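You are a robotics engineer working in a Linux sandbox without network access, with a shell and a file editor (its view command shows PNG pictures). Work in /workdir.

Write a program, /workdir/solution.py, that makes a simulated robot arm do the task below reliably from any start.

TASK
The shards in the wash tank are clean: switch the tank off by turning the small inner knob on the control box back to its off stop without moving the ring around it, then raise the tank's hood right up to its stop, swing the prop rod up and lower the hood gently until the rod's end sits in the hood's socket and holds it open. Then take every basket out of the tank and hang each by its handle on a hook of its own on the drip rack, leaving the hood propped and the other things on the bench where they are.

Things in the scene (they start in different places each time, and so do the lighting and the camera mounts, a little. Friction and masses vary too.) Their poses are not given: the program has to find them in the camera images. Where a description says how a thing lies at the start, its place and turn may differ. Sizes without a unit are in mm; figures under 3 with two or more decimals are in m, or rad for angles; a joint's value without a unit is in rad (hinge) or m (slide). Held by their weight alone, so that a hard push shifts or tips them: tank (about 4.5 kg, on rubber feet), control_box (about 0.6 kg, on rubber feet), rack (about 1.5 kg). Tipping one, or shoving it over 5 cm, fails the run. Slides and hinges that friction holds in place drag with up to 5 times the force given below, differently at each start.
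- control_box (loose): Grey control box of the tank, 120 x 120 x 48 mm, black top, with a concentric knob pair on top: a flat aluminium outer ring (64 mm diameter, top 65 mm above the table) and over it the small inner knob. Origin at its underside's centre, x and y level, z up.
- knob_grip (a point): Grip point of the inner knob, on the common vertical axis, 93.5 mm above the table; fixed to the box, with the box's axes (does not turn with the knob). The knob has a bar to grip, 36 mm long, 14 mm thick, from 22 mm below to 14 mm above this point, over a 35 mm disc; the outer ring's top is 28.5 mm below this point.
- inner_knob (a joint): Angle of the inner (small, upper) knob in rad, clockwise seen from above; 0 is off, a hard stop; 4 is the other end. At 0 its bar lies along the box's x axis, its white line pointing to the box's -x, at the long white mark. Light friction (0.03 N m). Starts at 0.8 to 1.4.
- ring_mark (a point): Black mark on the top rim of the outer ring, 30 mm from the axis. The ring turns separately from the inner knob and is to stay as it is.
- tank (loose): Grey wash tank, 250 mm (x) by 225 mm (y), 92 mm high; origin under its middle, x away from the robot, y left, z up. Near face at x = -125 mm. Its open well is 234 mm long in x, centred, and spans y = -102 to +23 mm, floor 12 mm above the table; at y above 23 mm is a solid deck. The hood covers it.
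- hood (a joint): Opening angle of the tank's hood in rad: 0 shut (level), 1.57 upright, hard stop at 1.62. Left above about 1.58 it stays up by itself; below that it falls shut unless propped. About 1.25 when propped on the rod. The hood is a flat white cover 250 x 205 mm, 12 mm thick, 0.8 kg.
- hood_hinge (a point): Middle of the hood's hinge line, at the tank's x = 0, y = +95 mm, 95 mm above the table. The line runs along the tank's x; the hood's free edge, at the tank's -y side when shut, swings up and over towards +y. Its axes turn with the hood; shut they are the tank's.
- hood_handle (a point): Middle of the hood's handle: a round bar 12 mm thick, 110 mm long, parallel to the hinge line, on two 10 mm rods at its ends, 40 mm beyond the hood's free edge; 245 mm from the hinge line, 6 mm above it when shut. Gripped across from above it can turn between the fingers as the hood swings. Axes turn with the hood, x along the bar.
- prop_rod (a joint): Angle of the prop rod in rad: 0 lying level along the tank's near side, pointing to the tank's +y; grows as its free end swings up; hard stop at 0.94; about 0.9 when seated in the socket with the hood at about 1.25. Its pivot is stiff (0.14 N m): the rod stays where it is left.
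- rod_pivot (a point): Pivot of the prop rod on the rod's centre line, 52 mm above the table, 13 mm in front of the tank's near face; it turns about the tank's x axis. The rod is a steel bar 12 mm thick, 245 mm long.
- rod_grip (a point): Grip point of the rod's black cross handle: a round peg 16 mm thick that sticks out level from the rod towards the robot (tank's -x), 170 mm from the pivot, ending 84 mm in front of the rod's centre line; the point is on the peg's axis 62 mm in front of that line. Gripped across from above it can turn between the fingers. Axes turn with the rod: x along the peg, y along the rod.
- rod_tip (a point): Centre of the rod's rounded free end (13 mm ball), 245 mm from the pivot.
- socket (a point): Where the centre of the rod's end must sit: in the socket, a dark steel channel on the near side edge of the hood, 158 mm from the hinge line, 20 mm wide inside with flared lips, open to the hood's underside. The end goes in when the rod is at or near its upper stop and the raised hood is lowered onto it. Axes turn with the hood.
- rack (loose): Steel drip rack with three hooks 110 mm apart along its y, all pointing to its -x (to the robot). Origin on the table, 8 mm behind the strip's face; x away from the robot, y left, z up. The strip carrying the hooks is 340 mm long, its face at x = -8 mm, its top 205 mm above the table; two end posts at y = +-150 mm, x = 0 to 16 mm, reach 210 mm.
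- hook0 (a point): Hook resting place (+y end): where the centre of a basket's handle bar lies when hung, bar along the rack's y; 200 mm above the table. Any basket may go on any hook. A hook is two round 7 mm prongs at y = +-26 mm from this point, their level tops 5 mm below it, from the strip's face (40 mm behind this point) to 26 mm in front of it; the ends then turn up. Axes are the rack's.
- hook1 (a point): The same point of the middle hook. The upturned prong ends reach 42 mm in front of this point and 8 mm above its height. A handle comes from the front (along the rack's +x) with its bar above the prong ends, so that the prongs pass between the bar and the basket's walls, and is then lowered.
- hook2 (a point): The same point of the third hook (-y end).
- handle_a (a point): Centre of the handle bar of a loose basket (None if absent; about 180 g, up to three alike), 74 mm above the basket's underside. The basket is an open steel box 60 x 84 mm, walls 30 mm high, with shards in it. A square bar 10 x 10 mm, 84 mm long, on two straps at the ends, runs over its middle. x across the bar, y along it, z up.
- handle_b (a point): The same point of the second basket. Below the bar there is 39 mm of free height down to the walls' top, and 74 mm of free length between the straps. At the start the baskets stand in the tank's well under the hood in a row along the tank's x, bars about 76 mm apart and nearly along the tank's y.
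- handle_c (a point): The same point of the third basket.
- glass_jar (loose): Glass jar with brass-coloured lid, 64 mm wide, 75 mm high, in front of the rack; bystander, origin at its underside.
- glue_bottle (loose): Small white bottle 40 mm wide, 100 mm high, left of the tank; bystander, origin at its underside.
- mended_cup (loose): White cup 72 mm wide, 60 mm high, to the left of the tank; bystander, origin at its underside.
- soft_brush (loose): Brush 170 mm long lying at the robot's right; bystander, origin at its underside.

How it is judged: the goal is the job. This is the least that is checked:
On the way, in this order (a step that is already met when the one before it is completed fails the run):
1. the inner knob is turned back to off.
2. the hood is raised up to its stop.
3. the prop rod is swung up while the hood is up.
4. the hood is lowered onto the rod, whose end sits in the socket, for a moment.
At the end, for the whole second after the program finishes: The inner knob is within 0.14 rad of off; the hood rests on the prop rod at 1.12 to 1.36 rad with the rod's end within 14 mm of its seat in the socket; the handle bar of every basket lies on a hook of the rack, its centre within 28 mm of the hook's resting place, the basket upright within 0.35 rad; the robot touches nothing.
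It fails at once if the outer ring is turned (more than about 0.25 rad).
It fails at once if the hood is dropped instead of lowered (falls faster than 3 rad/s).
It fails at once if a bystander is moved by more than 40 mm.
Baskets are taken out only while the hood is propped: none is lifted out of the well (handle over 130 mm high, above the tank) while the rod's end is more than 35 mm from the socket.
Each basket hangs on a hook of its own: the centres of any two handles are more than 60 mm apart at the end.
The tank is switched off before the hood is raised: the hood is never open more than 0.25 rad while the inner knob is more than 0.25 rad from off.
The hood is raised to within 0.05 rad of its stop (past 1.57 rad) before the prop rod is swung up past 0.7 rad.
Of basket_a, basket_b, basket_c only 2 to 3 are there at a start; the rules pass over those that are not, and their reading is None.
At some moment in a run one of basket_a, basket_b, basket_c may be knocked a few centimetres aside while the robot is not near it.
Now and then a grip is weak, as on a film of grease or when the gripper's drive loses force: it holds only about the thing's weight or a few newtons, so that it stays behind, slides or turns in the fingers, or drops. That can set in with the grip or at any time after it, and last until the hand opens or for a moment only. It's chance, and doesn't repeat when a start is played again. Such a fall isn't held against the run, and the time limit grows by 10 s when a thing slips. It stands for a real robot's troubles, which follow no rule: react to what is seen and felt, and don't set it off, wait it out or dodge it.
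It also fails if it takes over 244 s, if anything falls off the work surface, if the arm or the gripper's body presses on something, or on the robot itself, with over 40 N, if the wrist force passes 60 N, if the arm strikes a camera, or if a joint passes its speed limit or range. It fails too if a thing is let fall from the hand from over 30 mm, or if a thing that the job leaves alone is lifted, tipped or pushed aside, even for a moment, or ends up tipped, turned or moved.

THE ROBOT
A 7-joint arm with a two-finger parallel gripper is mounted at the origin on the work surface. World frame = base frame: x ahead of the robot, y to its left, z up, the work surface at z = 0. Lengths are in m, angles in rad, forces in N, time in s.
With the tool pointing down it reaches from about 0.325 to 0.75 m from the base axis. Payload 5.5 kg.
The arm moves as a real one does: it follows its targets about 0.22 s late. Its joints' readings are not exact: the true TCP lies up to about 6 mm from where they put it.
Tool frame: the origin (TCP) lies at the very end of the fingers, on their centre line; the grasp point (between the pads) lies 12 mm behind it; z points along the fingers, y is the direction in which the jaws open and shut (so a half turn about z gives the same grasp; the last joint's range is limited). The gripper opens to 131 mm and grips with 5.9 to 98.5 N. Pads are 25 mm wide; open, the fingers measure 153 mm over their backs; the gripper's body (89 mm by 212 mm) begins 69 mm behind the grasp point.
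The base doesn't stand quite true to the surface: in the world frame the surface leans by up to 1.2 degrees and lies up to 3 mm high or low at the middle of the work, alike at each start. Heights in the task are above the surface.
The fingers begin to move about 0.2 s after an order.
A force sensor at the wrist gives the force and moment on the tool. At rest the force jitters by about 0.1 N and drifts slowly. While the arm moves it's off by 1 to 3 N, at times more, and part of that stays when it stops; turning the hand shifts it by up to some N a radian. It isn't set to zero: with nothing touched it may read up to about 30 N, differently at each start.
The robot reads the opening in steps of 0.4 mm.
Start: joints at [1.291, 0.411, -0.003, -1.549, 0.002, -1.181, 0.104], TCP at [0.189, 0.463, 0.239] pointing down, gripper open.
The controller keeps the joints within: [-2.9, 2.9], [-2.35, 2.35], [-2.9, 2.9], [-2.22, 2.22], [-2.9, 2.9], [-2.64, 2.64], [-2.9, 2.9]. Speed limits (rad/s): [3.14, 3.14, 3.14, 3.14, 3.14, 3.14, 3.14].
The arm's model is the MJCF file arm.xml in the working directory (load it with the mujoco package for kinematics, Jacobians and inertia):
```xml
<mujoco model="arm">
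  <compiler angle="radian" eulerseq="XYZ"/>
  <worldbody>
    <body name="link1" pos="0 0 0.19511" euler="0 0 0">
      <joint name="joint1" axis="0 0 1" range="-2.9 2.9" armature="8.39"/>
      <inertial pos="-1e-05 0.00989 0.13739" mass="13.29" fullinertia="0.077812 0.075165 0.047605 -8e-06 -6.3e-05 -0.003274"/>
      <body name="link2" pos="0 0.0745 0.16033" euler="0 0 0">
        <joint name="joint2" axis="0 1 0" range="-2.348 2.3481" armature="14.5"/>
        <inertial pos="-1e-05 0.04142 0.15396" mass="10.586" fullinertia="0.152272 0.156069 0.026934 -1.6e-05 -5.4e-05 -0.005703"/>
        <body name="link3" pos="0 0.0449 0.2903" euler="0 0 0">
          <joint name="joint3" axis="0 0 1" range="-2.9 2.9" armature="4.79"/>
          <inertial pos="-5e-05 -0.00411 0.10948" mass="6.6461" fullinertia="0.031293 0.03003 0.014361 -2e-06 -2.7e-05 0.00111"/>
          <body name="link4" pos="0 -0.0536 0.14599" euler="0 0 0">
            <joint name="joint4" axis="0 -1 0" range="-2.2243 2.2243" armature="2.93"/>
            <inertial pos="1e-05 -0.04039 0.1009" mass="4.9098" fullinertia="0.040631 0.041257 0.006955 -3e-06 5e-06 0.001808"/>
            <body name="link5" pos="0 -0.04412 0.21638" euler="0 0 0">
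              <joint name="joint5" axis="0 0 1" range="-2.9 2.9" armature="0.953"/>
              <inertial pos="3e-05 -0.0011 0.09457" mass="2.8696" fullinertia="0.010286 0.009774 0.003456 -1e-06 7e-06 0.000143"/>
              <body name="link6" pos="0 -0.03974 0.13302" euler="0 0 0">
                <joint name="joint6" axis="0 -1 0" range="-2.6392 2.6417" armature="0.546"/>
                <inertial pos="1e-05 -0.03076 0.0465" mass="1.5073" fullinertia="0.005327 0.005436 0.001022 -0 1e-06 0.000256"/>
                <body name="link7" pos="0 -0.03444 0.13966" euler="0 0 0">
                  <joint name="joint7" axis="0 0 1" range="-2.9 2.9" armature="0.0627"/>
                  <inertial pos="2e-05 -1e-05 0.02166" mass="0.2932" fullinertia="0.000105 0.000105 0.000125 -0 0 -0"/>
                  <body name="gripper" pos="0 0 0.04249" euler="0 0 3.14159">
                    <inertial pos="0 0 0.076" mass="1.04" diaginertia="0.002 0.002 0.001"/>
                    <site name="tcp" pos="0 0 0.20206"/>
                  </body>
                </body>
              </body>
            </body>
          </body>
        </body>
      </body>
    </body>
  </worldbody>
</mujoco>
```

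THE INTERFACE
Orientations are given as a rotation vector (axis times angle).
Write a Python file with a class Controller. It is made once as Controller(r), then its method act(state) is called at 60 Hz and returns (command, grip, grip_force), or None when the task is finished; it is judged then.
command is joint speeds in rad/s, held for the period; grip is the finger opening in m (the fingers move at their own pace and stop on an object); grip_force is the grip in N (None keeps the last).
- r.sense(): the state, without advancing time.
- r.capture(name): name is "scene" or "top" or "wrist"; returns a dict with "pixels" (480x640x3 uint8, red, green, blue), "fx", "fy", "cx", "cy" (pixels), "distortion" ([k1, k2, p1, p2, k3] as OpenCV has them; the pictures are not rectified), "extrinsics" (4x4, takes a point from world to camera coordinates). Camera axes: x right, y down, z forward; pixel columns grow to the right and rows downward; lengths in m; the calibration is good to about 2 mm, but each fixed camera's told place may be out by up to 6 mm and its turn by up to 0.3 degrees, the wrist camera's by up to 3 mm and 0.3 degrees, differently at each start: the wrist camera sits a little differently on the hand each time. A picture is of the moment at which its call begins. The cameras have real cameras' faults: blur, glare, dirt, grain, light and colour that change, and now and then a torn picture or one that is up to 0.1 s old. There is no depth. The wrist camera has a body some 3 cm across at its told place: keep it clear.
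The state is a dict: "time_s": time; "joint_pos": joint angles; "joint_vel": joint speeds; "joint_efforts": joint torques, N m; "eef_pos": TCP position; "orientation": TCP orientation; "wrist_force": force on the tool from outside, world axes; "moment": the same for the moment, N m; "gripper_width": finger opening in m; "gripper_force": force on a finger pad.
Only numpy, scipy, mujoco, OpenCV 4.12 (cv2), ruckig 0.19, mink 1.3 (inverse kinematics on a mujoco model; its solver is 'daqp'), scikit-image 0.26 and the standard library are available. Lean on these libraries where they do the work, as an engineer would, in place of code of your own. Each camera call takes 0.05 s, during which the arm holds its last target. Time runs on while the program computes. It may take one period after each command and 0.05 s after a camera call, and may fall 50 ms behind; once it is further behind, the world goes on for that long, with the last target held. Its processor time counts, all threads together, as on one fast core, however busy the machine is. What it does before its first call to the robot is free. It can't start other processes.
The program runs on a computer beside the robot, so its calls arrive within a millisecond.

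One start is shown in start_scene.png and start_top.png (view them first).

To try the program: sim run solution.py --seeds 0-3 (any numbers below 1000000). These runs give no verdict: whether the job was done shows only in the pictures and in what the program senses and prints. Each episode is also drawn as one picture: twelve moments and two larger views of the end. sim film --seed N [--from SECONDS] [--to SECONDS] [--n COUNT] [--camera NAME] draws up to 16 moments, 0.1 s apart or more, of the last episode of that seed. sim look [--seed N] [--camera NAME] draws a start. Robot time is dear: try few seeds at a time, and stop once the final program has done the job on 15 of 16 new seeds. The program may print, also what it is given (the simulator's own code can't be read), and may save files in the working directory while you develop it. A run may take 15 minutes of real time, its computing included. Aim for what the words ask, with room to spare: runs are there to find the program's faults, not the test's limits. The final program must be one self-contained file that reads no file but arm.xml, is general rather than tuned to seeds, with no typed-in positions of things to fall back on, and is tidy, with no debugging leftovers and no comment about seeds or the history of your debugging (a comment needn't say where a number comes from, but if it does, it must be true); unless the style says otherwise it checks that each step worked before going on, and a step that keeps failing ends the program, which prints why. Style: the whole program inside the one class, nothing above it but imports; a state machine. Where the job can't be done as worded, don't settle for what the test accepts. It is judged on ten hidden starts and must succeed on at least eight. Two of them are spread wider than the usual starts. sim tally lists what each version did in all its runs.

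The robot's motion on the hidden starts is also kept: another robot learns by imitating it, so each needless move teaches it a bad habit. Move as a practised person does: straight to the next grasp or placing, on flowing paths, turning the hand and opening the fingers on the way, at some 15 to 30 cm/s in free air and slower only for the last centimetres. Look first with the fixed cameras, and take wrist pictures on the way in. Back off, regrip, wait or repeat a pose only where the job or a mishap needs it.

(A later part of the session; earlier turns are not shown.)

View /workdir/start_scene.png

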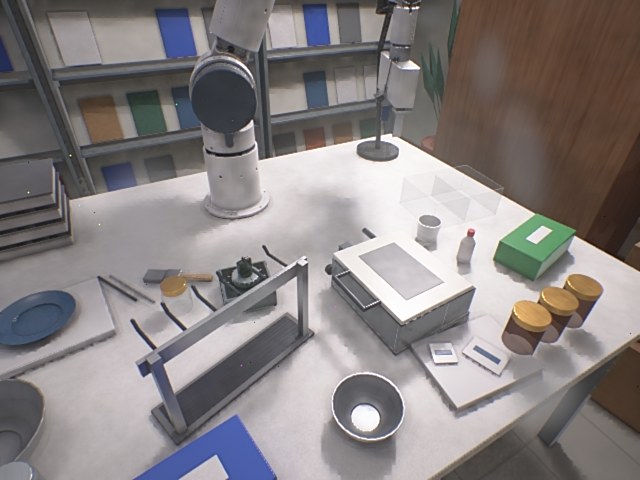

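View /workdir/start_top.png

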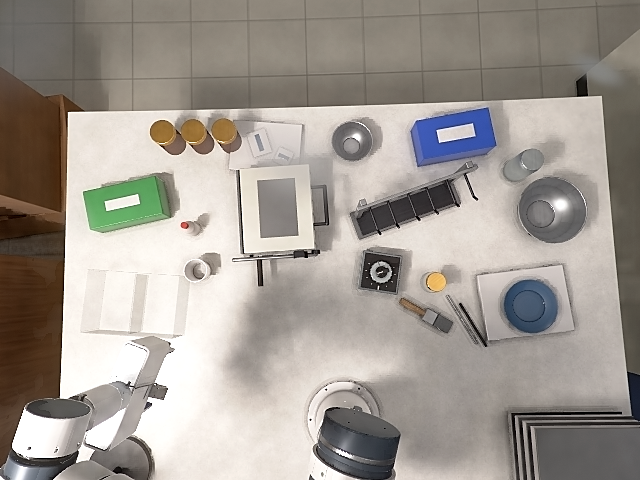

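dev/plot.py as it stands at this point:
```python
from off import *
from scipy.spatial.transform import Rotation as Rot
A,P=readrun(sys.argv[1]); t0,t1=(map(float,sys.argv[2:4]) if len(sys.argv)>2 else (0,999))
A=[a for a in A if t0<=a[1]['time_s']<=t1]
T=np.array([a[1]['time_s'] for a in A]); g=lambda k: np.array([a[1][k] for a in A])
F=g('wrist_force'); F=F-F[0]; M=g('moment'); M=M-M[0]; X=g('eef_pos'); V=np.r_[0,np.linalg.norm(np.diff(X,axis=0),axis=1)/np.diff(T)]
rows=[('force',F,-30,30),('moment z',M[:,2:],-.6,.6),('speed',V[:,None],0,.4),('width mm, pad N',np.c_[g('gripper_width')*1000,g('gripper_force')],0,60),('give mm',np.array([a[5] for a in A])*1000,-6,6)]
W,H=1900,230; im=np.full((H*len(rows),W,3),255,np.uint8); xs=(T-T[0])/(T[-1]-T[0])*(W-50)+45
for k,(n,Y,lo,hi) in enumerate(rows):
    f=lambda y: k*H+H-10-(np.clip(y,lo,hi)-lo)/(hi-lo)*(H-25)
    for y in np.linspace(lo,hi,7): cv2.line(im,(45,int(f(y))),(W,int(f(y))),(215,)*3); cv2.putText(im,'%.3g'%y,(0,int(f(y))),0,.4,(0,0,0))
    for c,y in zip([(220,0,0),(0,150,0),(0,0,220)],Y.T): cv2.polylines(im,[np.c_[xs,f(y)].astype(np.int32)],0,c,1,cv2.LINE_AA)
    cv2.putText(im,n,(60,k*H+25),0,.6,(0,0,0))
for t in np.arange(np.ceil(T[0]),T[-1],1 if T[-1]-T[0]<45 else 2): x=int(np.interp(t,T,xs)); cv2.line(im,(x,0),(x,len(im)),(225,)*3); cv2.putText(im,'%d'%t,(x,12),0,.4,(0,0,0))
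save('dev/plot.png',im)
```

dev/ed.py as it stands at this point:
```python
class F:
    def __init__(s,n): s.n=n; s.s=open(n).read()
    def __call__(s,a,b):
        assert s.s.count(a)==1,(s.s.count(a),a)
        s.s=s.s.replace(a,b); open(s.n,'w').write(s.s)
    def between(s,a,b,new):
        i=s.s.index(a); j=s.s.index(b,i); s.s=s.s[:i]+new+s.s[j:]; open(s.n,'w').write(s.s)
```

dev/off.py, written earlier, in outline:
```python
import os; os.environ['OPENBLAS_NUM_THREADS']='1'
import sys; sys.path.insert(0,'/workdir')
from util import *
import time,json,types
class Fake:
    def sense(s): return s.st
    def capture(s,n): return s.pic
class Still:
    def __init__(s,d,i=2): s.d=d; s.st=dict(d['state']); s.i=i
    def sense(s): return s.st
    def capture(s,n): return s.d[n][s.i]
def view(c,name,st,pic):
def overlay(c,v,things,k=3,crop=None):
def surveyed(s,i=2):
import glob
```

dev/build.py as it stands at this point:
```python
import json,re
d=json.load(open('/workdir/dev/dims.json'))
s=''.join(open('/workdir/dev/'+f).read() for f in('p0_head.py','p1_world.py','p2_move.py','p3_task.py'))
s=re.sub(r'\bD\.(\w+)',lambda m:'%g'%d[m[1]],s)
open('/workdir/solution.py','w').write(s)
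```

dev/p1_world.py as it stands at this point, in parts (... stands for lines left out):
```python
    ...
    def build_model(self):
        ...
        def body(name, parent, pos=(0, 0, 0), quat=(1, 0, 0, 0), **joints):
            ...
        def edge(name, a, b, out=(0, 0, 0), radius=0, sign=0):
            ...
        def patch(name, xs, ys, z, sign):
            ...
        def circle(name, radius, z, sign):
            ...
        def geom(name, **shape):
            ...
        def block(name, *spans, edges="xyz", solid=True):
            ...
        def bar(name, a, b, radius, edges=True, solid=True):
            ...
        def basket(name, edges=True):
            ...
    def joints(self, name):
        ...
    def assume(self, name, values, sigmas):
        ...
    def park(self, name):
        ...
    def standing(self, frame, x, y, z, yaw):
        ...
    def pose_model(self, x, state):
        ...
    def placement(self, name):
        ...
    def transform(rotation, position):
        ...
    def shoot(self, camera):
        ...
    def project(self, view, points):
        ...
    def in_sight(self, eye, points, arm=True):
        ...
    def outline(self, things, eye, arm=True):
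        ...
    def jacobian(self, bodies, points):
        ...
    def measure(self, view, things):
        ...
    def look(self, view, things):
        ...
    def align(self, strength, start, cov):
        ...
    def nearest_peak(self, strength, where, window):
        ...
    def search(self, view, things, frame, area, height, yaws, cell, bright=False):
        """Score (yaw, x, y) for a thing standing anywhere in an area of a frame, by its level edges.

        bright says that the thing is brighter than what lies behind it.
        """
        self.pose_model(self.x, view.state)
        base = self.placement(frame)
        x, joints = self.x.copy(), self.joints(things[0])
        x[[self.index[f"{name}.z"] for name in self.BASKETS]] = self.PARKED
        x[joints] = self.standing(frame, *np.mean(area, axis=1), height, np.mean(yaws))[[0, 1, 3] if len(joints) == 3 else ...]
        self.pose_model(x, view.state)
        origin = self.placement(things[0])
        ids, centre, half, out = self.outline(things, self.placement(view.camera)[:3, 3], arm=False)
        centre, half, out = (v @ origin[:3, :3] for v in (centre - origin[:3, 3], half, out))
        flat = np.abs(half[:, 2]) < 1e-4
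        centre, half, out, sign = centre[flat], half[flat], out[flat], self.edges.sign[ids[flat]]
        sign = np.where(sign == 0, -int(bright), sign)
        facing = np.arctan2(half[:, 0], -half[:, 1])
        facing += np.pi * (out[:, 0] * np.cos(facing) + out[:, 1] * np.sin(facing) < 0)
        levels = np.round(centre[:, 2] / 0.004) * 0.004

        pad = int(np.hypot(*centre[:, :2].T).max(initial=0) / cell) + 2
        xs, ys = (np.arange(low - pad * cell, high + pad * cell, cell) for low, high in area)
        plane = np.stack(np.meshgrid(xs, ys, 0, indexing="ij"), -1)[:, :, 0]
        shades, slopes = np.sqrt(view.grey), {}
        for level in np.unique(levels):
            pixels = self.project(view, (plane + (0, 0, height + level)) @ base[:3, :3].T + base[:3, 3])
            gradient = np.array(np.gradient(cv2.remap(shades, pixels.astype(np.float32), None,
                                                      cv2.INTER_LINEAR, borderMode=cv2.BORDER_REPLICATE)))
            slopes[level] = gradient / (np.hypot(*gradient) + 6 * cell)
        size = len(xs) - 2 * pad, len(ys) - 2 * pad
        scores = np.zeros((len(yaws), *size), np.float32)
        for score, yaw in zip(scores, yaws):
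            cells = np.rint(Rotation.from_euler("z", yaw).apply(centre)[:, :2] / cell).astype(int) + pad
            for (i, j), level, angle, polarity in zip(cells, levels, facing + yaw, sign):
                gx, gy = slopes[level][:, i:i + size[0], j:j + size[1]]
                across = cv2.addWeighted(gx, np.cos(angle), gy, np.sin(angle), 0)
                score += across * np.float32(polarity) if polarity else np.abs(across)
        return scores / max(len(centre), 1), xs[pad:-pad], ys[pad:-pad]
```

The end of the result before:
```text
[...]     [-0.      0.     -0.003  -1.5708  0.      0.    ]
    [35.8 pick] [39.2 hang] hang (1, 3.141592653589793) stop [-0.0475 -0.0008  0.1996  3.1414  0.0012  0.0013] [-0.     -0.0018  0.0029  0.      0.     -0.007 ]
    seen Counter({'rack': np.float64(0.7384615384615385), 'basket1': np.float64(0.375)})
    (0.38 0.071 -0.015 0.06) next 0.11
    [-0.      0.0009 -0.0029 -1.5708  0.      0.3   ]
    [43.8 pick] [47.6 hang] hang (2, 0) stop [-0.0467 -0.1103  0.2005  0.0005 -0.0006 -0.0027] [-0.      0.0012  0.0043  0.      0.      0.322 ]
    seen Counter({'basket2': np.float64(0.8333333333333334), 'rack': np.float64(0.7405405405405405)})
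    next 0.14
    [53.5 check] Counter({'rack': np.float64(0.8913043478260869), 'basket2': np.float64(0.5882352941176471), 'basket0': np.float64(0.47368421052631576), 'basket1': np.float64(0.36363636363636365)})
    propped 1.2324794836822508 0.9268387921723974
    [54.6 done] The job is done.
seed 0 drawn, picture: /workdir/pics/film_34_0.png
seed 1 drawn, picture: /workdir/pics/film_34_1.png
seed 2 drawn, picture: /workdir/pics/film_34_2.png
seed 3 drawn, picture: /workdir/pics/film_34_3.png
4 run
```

```bash
cd /workdir; python dev/plot.py 3
```

View /workdir/pics/film_34_3.png

View /workdir/dev/plot.png

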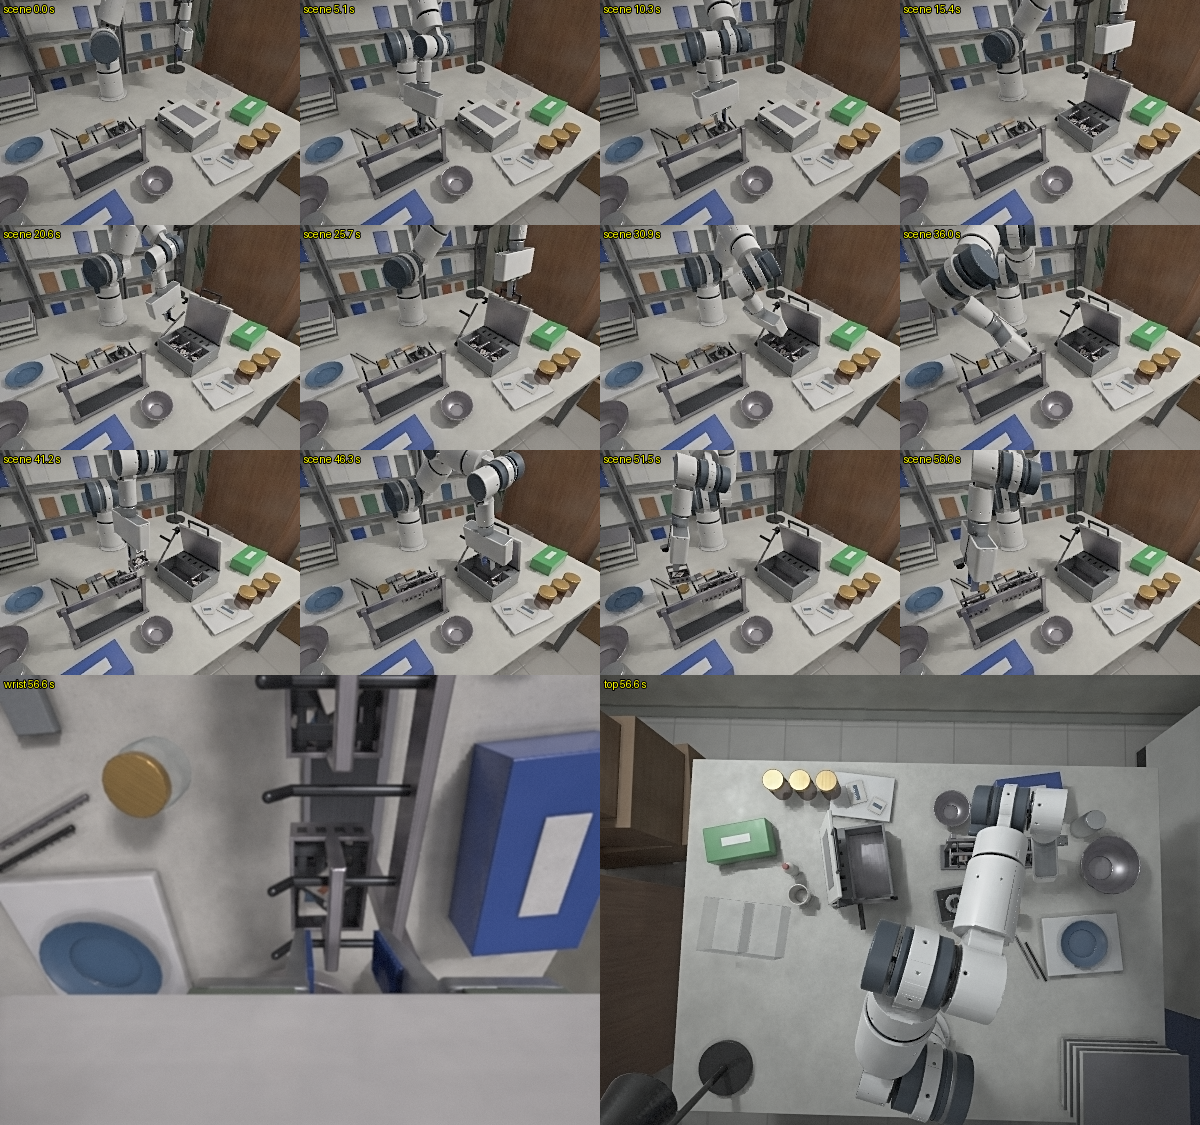

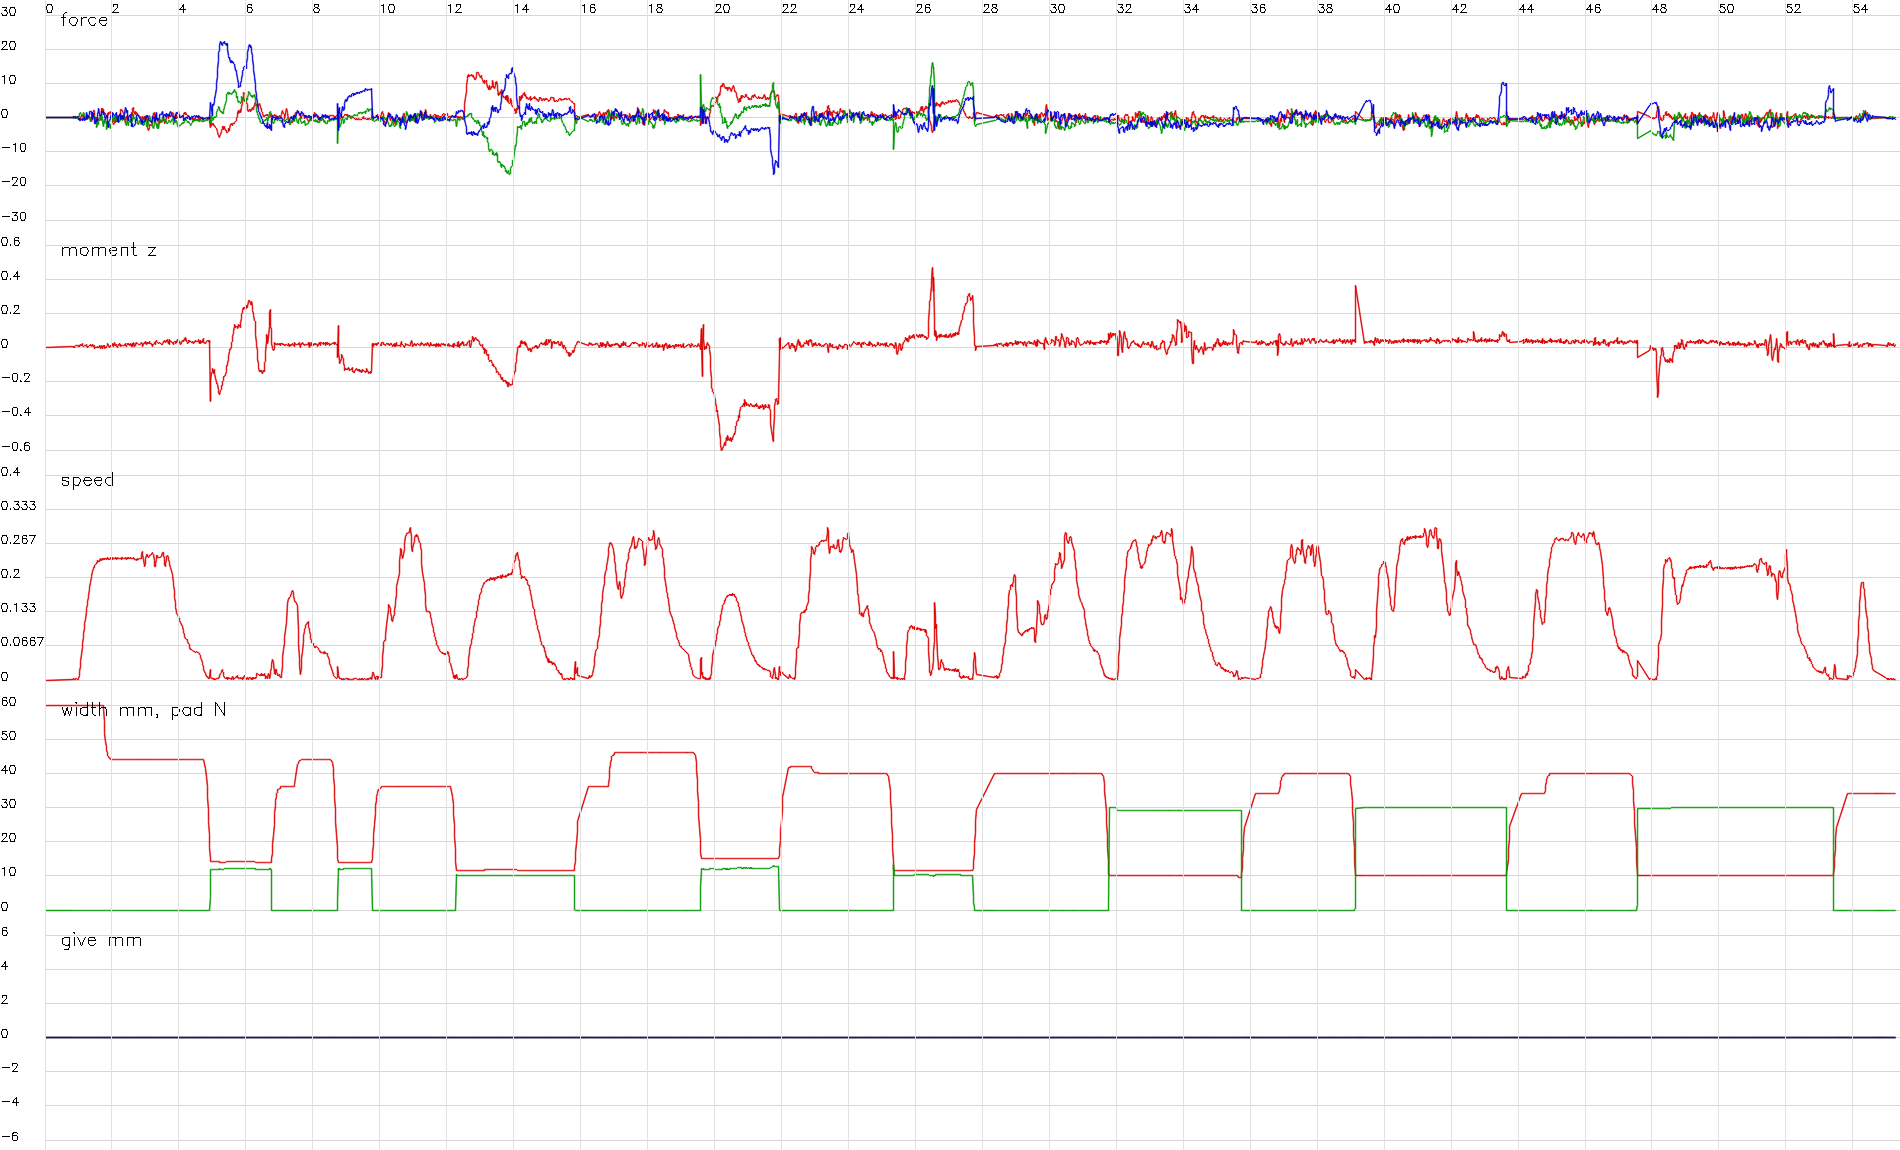

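```bash
cd /workdir/dev; python - <<'E'
from ed import F
w=F('p1_world.py')
w('(np.arange(low - pad * cell, high + pad * cell, cell) for low, high in area)','(low + cell * np.arange(-pad, round((high - low) / cell) + pad + 1) for low, high in area)')
E
cat > t7.py <<'E'
from off import *
ims=[]
for s in eval(sys.argv[1]):
    A,P=readrun(s); c=Controller(Fake())
    for i,p in enumerate(P):
        if p[6]=='pick' and p[1]=='top':
            row=[]; c.x=p[4].copy()
            nxt=[q for q in P[i:] if q[6]=='hang' ]
            g=[q for q in P[i+1:] if q[6]=='pick' and (not nxt or q[2]['time_s']<nxt[0][2]['time_s'])]
            for q in P[i:i+2]:
                c.x=p[4].copy(); v=view(c,q[1],q[2],q[3]); S,yaws,xs,ys=c.well_map([v]); T=c.placement('tank')
                X,Y=np.meshgrid(np.arange(-.125,.125,.0006),np.arange(.03,-.115,-.0006))
                im=cv2.remap(v.rgb,c.project(v,np.stack([X,Y,0*X+.091],-1)@T[:3,:3].T+T[:3,3]).astype(np.float32),None,cv2.INTER_CUBIC)
                im=np.clip(255*(im/np.percentile(im,98))**.7,0,255).astype(np.uint8)
                if g:
                    c.pose_model(g[-1][4],g[-1][2])
                    for b in c.BASKETS:
                        L=np.linalg.inv(c.placement('tank'))@c.placement(b)
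                        if abs(L[2,3]-.086)<.01:
                            for e in(-.042,.042):
                                u=L@[0,e,0,1]; cv2.drawMarker(im,(int((u[0]+.125)/.0006),int((.03-u[1])/.0006)),(255,0,0),0,8)
                m=cv2.resize(np.clip(S.max(0).T[::-1]*450,0,255).astype(np.uint8),(306,80),interpolation=0); strip=np.zeros((80,im.shape[1],3),np.uint8); strip[:,55:361]=m[...,None]
                cv2.putText(strip,'%d'%s,(2,20),0,.6,(0,255,0)); ims.append(np.vstack([im,strip]))
save('dev/o.png',tile(ims,4))
E
python t7.py "[0,1,2,3]"
```

View /workdir/dev/o.png

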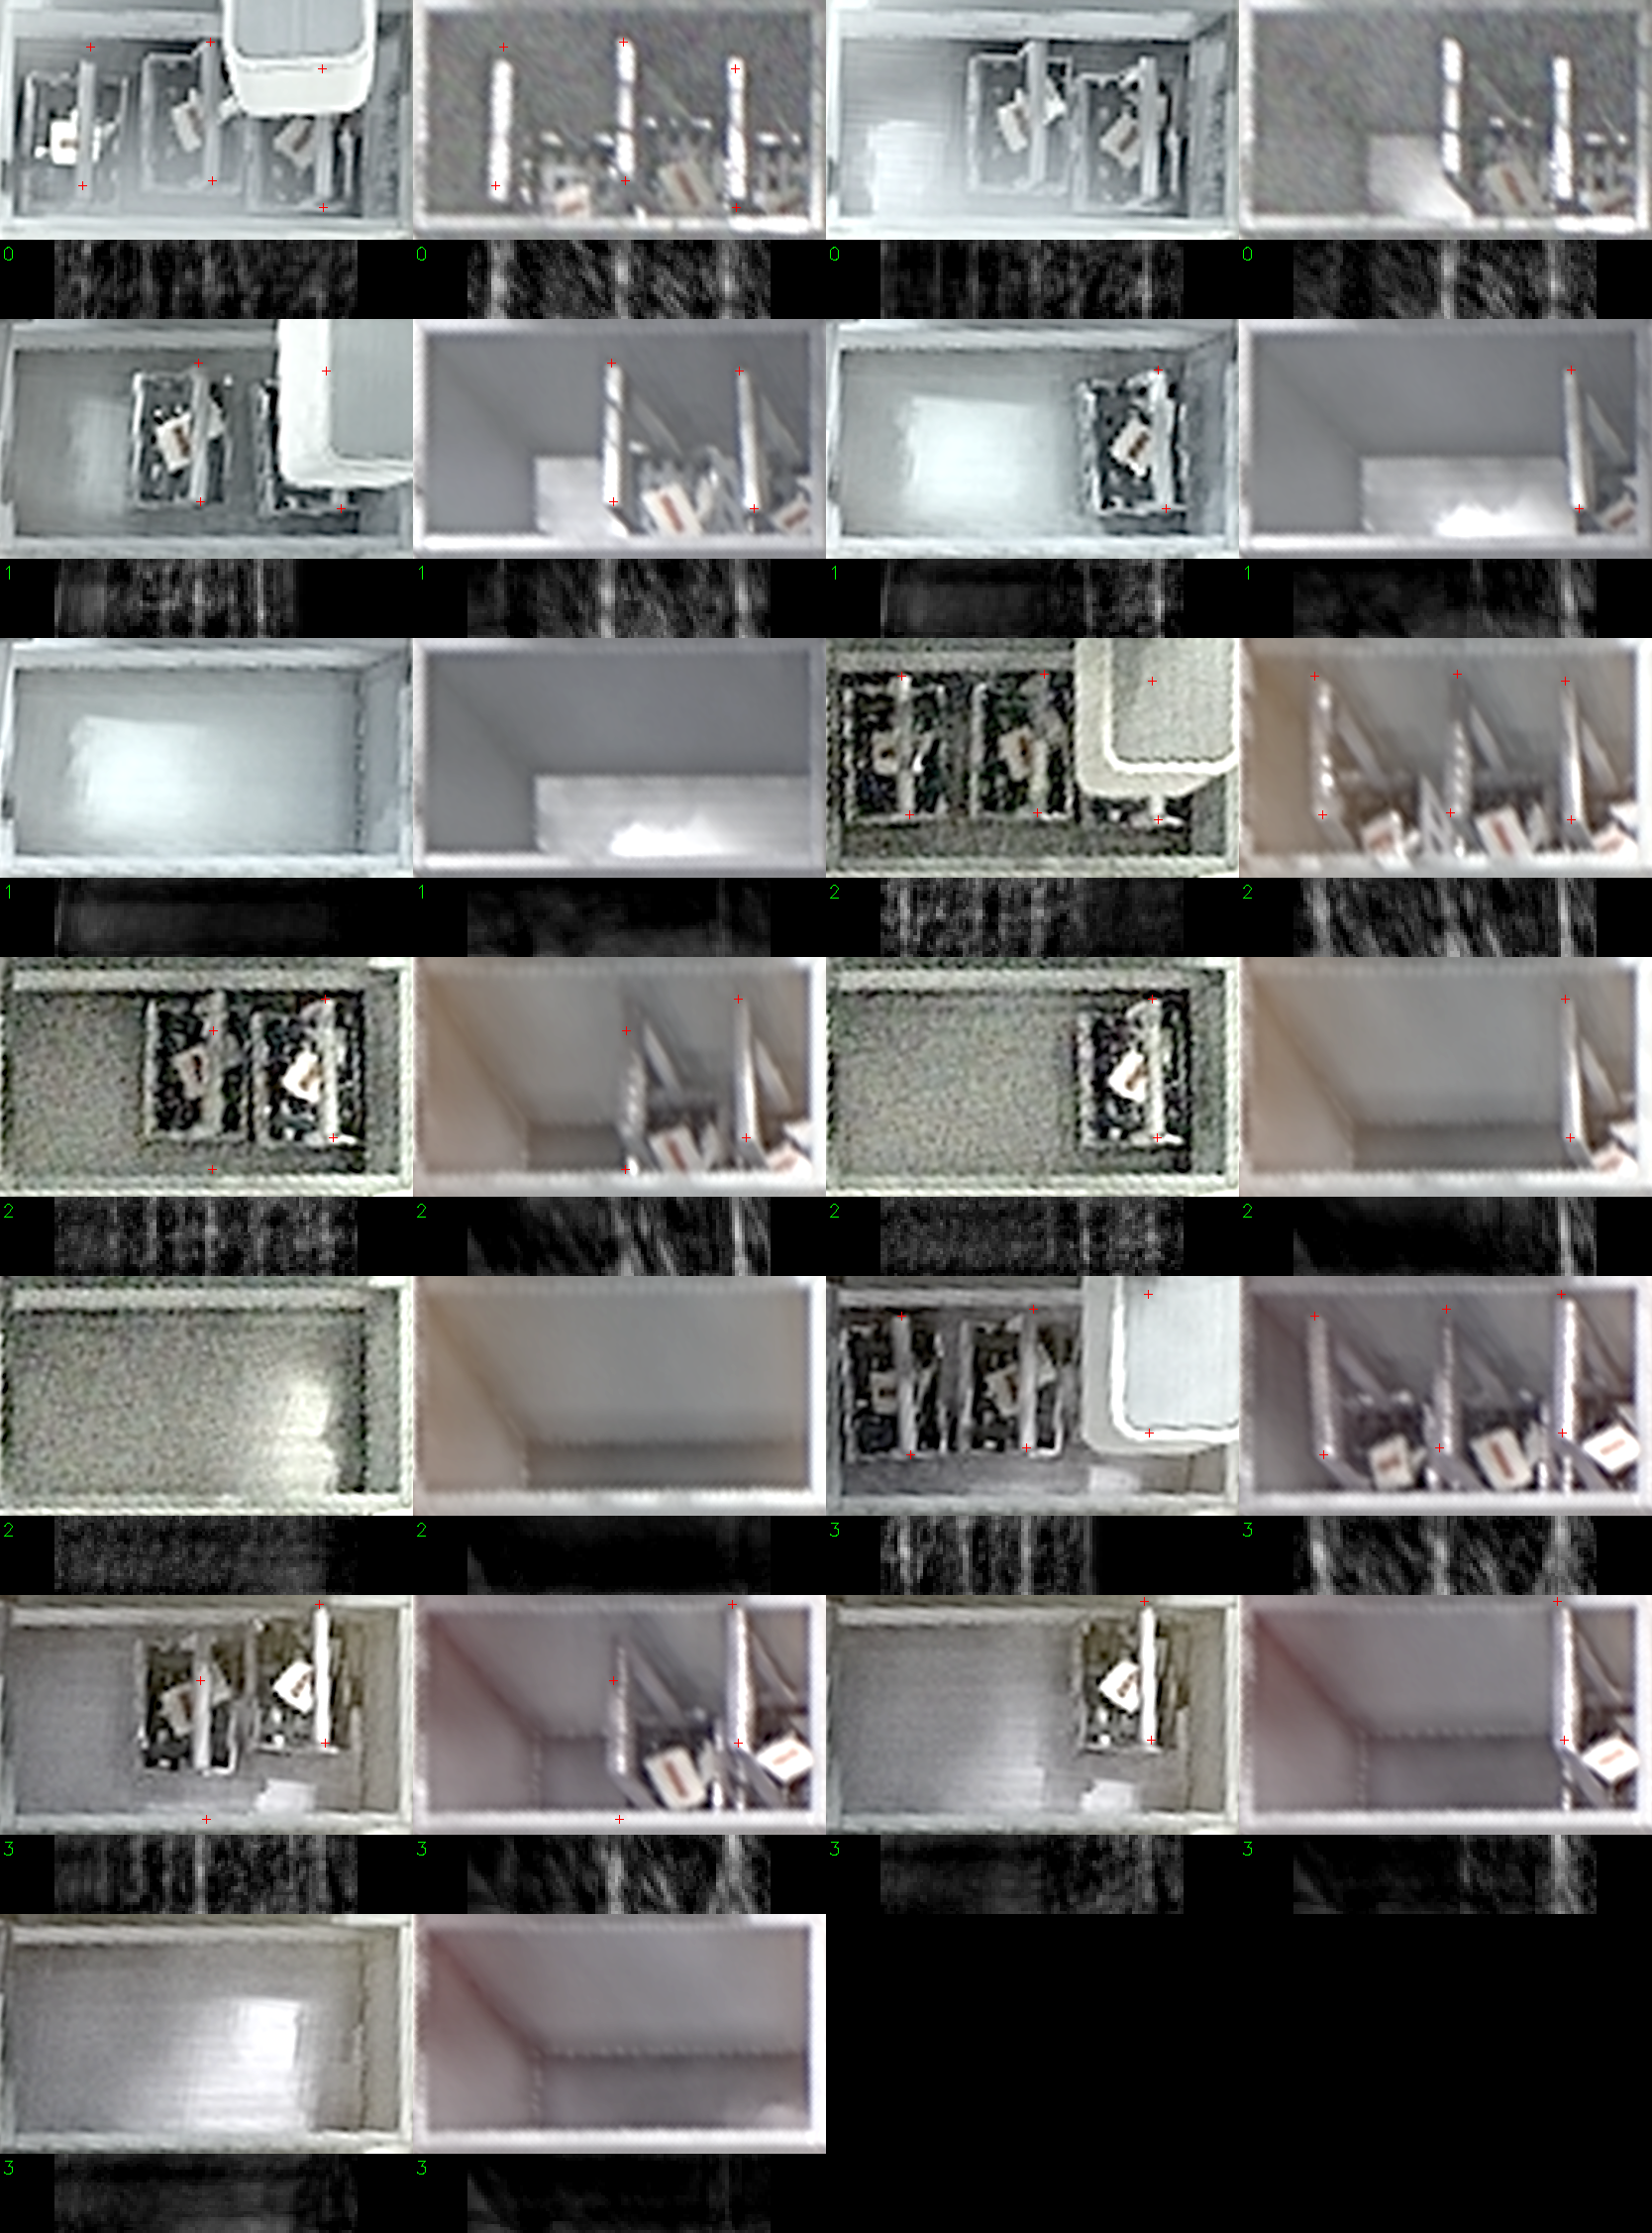

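```bash
cd /workdir/dev; cat > t8.py <<'E'
from off import *
ims=[]
for s,k in eval(sys.argv[1]):
    A,P=readrun(s); c=Controller(Fake()); groups=[]
    for i,p in enumerate(P):
        if p[6]=='hang':
            if P[i-1][6]!='hang': groups.append([])
            groups[-1].append(i)
    row=[]
    for i in groups[k]:
        p=P[i]; c.x=P[i+1][4].copy() if i+1<len(P) and P[i+1][4][c.index['held.z']]>-1 else p[4].copy(); v=view(c,p[1],p[2],p[3])
        if not v: continue
        c.pose_model(c.x,p[2]); u=c.project(v,c.placement('hand')[:3,3]-[0,0,.02])
        if p[1]=='wrist': im=cv2.resize(overlay(c,v,['held','rack',*c.BASKETS],1,(190,10,530,350)),(320,320))
        else:
            u=np.clip(u.astype(int),40,(599,439)); im=overlay(c,v,['held',*c.BASKETS],4,(u[0]-40,u[1]-40,u[0]+40,u[1]+40))
        row.append(im)
    row=(row+[0*row[0]]*6)[:6]; ims+=row
save('dev/o.png',tile(ims,6))
E
python t8.py "[(0,0),(1,0),(2,0),(2,1),(3,1),(3,2)]"
```

View /workdir/dev/o.png

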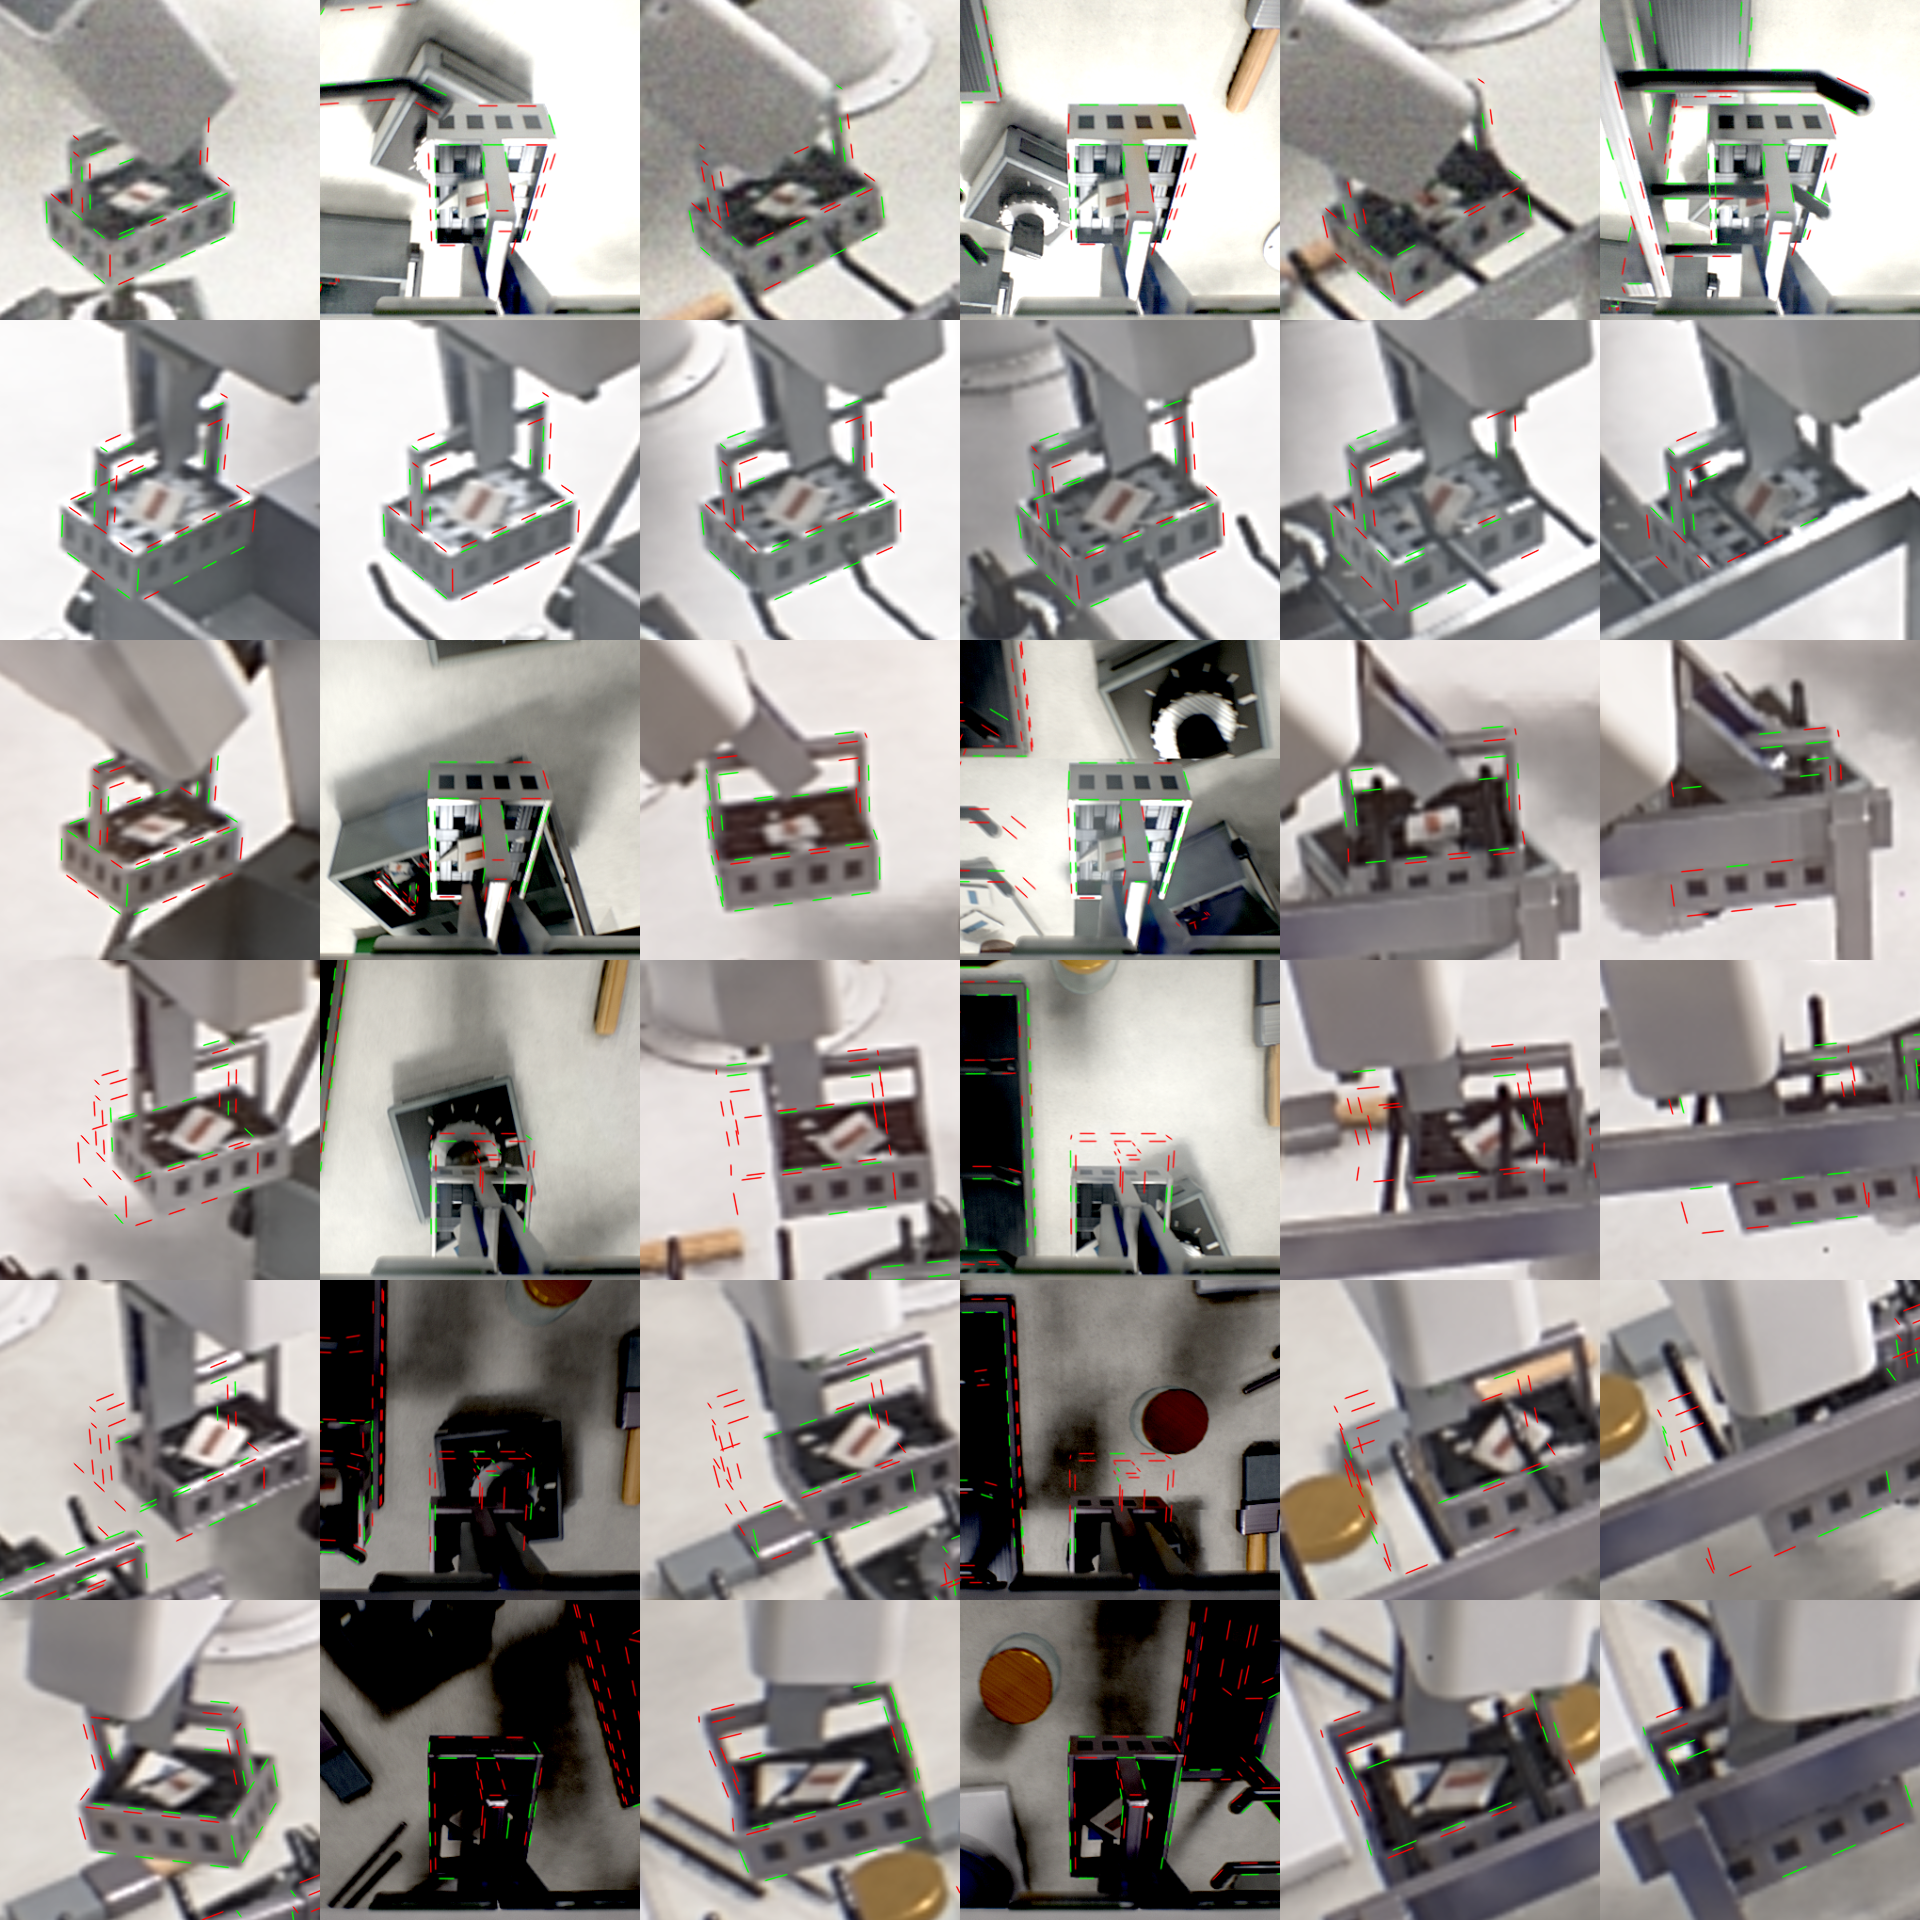

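```bash
cd /workdir/dev; python - <<'E'
from ed import F
import json
d=json.load(open('dims.json')); d.update(kbx=5,kby=42,kbz=5,kz0=74,sto=42,rodz=52,rodr=6); json.dump(d,open('dims.json','w'))
w=F('p1_world.py')
w('block(name, (-5, 5), (-42, 42), (-5, 5), edges="xy" * edges)','block(name, (-D.kbx, D.kbx), (-D.kby, D.kby), (-D.kbz, D.kbz), edges="xy" * edges)')
w('(-74, -D.kz)','(-D.kz0, -D.kz)'); w('42 * side)), (-44','D.sto * side)), (-44')
w('-D.ry, 52)','-D.ry, D.rodz)'); w('(0, 250, 0), 6)','(0, 250, 0), D.rodr)')
E
cat > calib2.py <<'E'
from off import *
from multiprocessing import Pool
names='slx slw sly0 sly1 kix kiy kx ky kz kz0 stw sty sto kbx kby kbz rodx ry rodz rodr'.split()
E=[]
for s in eval(sys.argv[1]):
    A,P=readrun(s); k=-1
    for i,p in enumerate(P[:-1]):
        if p[6]=='hang' and P[i-1][6]!='hang': k+=1
        if p[6]!=P[i+1][6] or p[6] in('survey','switch off') or (p[6]=='hang' and (s,k) in[(2,1),(3,1)]): continue
        if p[6]=='pick' and P[i+1][4][-16]<-1 and p[1]!='top' and 0: continue
        E.append((p,P[i+1][4]))
print(len(E))
def work(a):
    idx,DC,DR,win=a; c=Controller(Fake()); H=0;b=0
    for i in idx:
        p,x=E[i]; c.x=x.copy(); v=view(c,p[1],p[2],p[3])
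        if not v: continue
        A=['hood','rack','tank','rod','hand']+(['held'] if p[6]=='hang' else [])
        m=c.measure(v,A)
        if not m: continue
        ids=m.ids; R=c.data.xmat[c.edges.body[ids]].reshape(-1,3,3)
        Pw=np.einsum('nij,nj->ni',R,c.edges.centre[ids])+c.data.xpos[c.edges.body[ids]]
        sl=np.einsum('nk,nik->ni',m.normal,c.project(v,Pw[:,None]+1e-4*np.eye(3))-c.project(v,Pw)[:,None])/1e-4
        J=np.einsum('ni,nij,dnj->nd',sl,R,DC[:,ids])+np.linalg.norm(sl,axis=1)[:,None]*DR[:,ids].T
        rod=c.joints('rod')[0]
        Jn=np.c_[m.rows[:,:7]*.0006,m.rows[:,:7]@p[2]['joint_vel']*.02,m.normal*.25,m.rows[:,c.joints('held')]*[.0003,.002,.002,0,0,.02],m.rows[:,rod]*.01*(x[rod]>.1),m.rows[:,c.joints('hood')]*.005]
        where=np.zeros(len(ids))
        for it in range(3):
            pk,ct=c.nearest_peak(m.strength,where,win); w=ct/(1+((pk-where)/(win/2.5))**2)**2/.6**2
            Hn=Jn.T@(w[:,None]*Jn)+np.eye(Jn.shape[1]); z=np.linalg.solve(Hn,Jn.T@(w*pk)); where=Jn@z
        JW=J.T*w; C=JW@Jn; H=H+JW@J-C@np.linalg.solve(Hn,C.T); b=b+JW@pk-C@z
    return H,b
d0=np.array([getattr(D,n) for n in names],float)
for win in [2.5,2.5,2,2,1.5,1.5,1.2,1.2,1,1]:
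    c0=Controller(Fake()); DC=[];DR=[]
    for n in names:
        v=getattr(D,n); setattr(D,n,v+.01); c=Controller(Fake()); setattr(D,n,v)
        if c.edges.centre.shape!=c0.edges.centre.shape: c=c0
        DC.append((c.edges.centre-c0.edges.centre+(c.model.body_pos-c0.model.body_pos)[c0.edges.body])*100); DR.append((np.abs(c.edges.radius)-np.abs(c0.edges.radius))*100)
    with Pool(4) as p: res=p.map(work,[(range(k,len(E),4),np.array(DC),np.array(DR),win) for k in range(4)])
    d=np.array([getattr(D,n) for n in names]); H=sum(r[0] for r in res)+np.eye(len(d))/4; st=np.linalg.solve(H,sum(r[1] for r in res)-(d-d0)/4)
    for n,v in zip(names,d+st): setattr(D,n,float(v))
print({n:'%.1f>%.1f(%.1f)'%(a,getattr(D,n),e) for n,a,e in zip(names,d0,np.sqrt(np.diag(np.linalg.inv(H))))})
E
time python calib2.py "[0,1,2,3]"
```

```text
237
{'slx': '42.0>39.9(0.0)', 'slw': '6.0>5.9(0.1)', 'sly0': '45.0>39.5(0.1)', 'sly1': '75.0>69.3(0.1)', 'kix': '27.0>26.8(0.1)', 'kiy': '39.0>39.0(2.0)', 'kx': '30.0>30.4(0.1)', 'ky': '42.0>41.3(0.2)', 'kz': '44.0>44.1(0.3)', 'kz0': '74.0>73.3(0.3)', 'stw': '5.0>5.4(0.1)', 'sty': '37.0>38.7(0.3)', 'sto': '42.0>40.0(0.3)', 'kbx': '5.0>3.8(0.2)', 'kby': '42.0>41.7(0.4)', 'kbz': '5.0>4.2(0.2)', 'rodx': '138.0>137.9(0.1)', 'ry': '110.0>110.3(0.1)', 'rodz': '52.0>52.9(0.2)', 'rodr': '6.0>5.2(0.0)'}

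real	0m14.602s
user	0m30.914s
sys	0m2.684s
```

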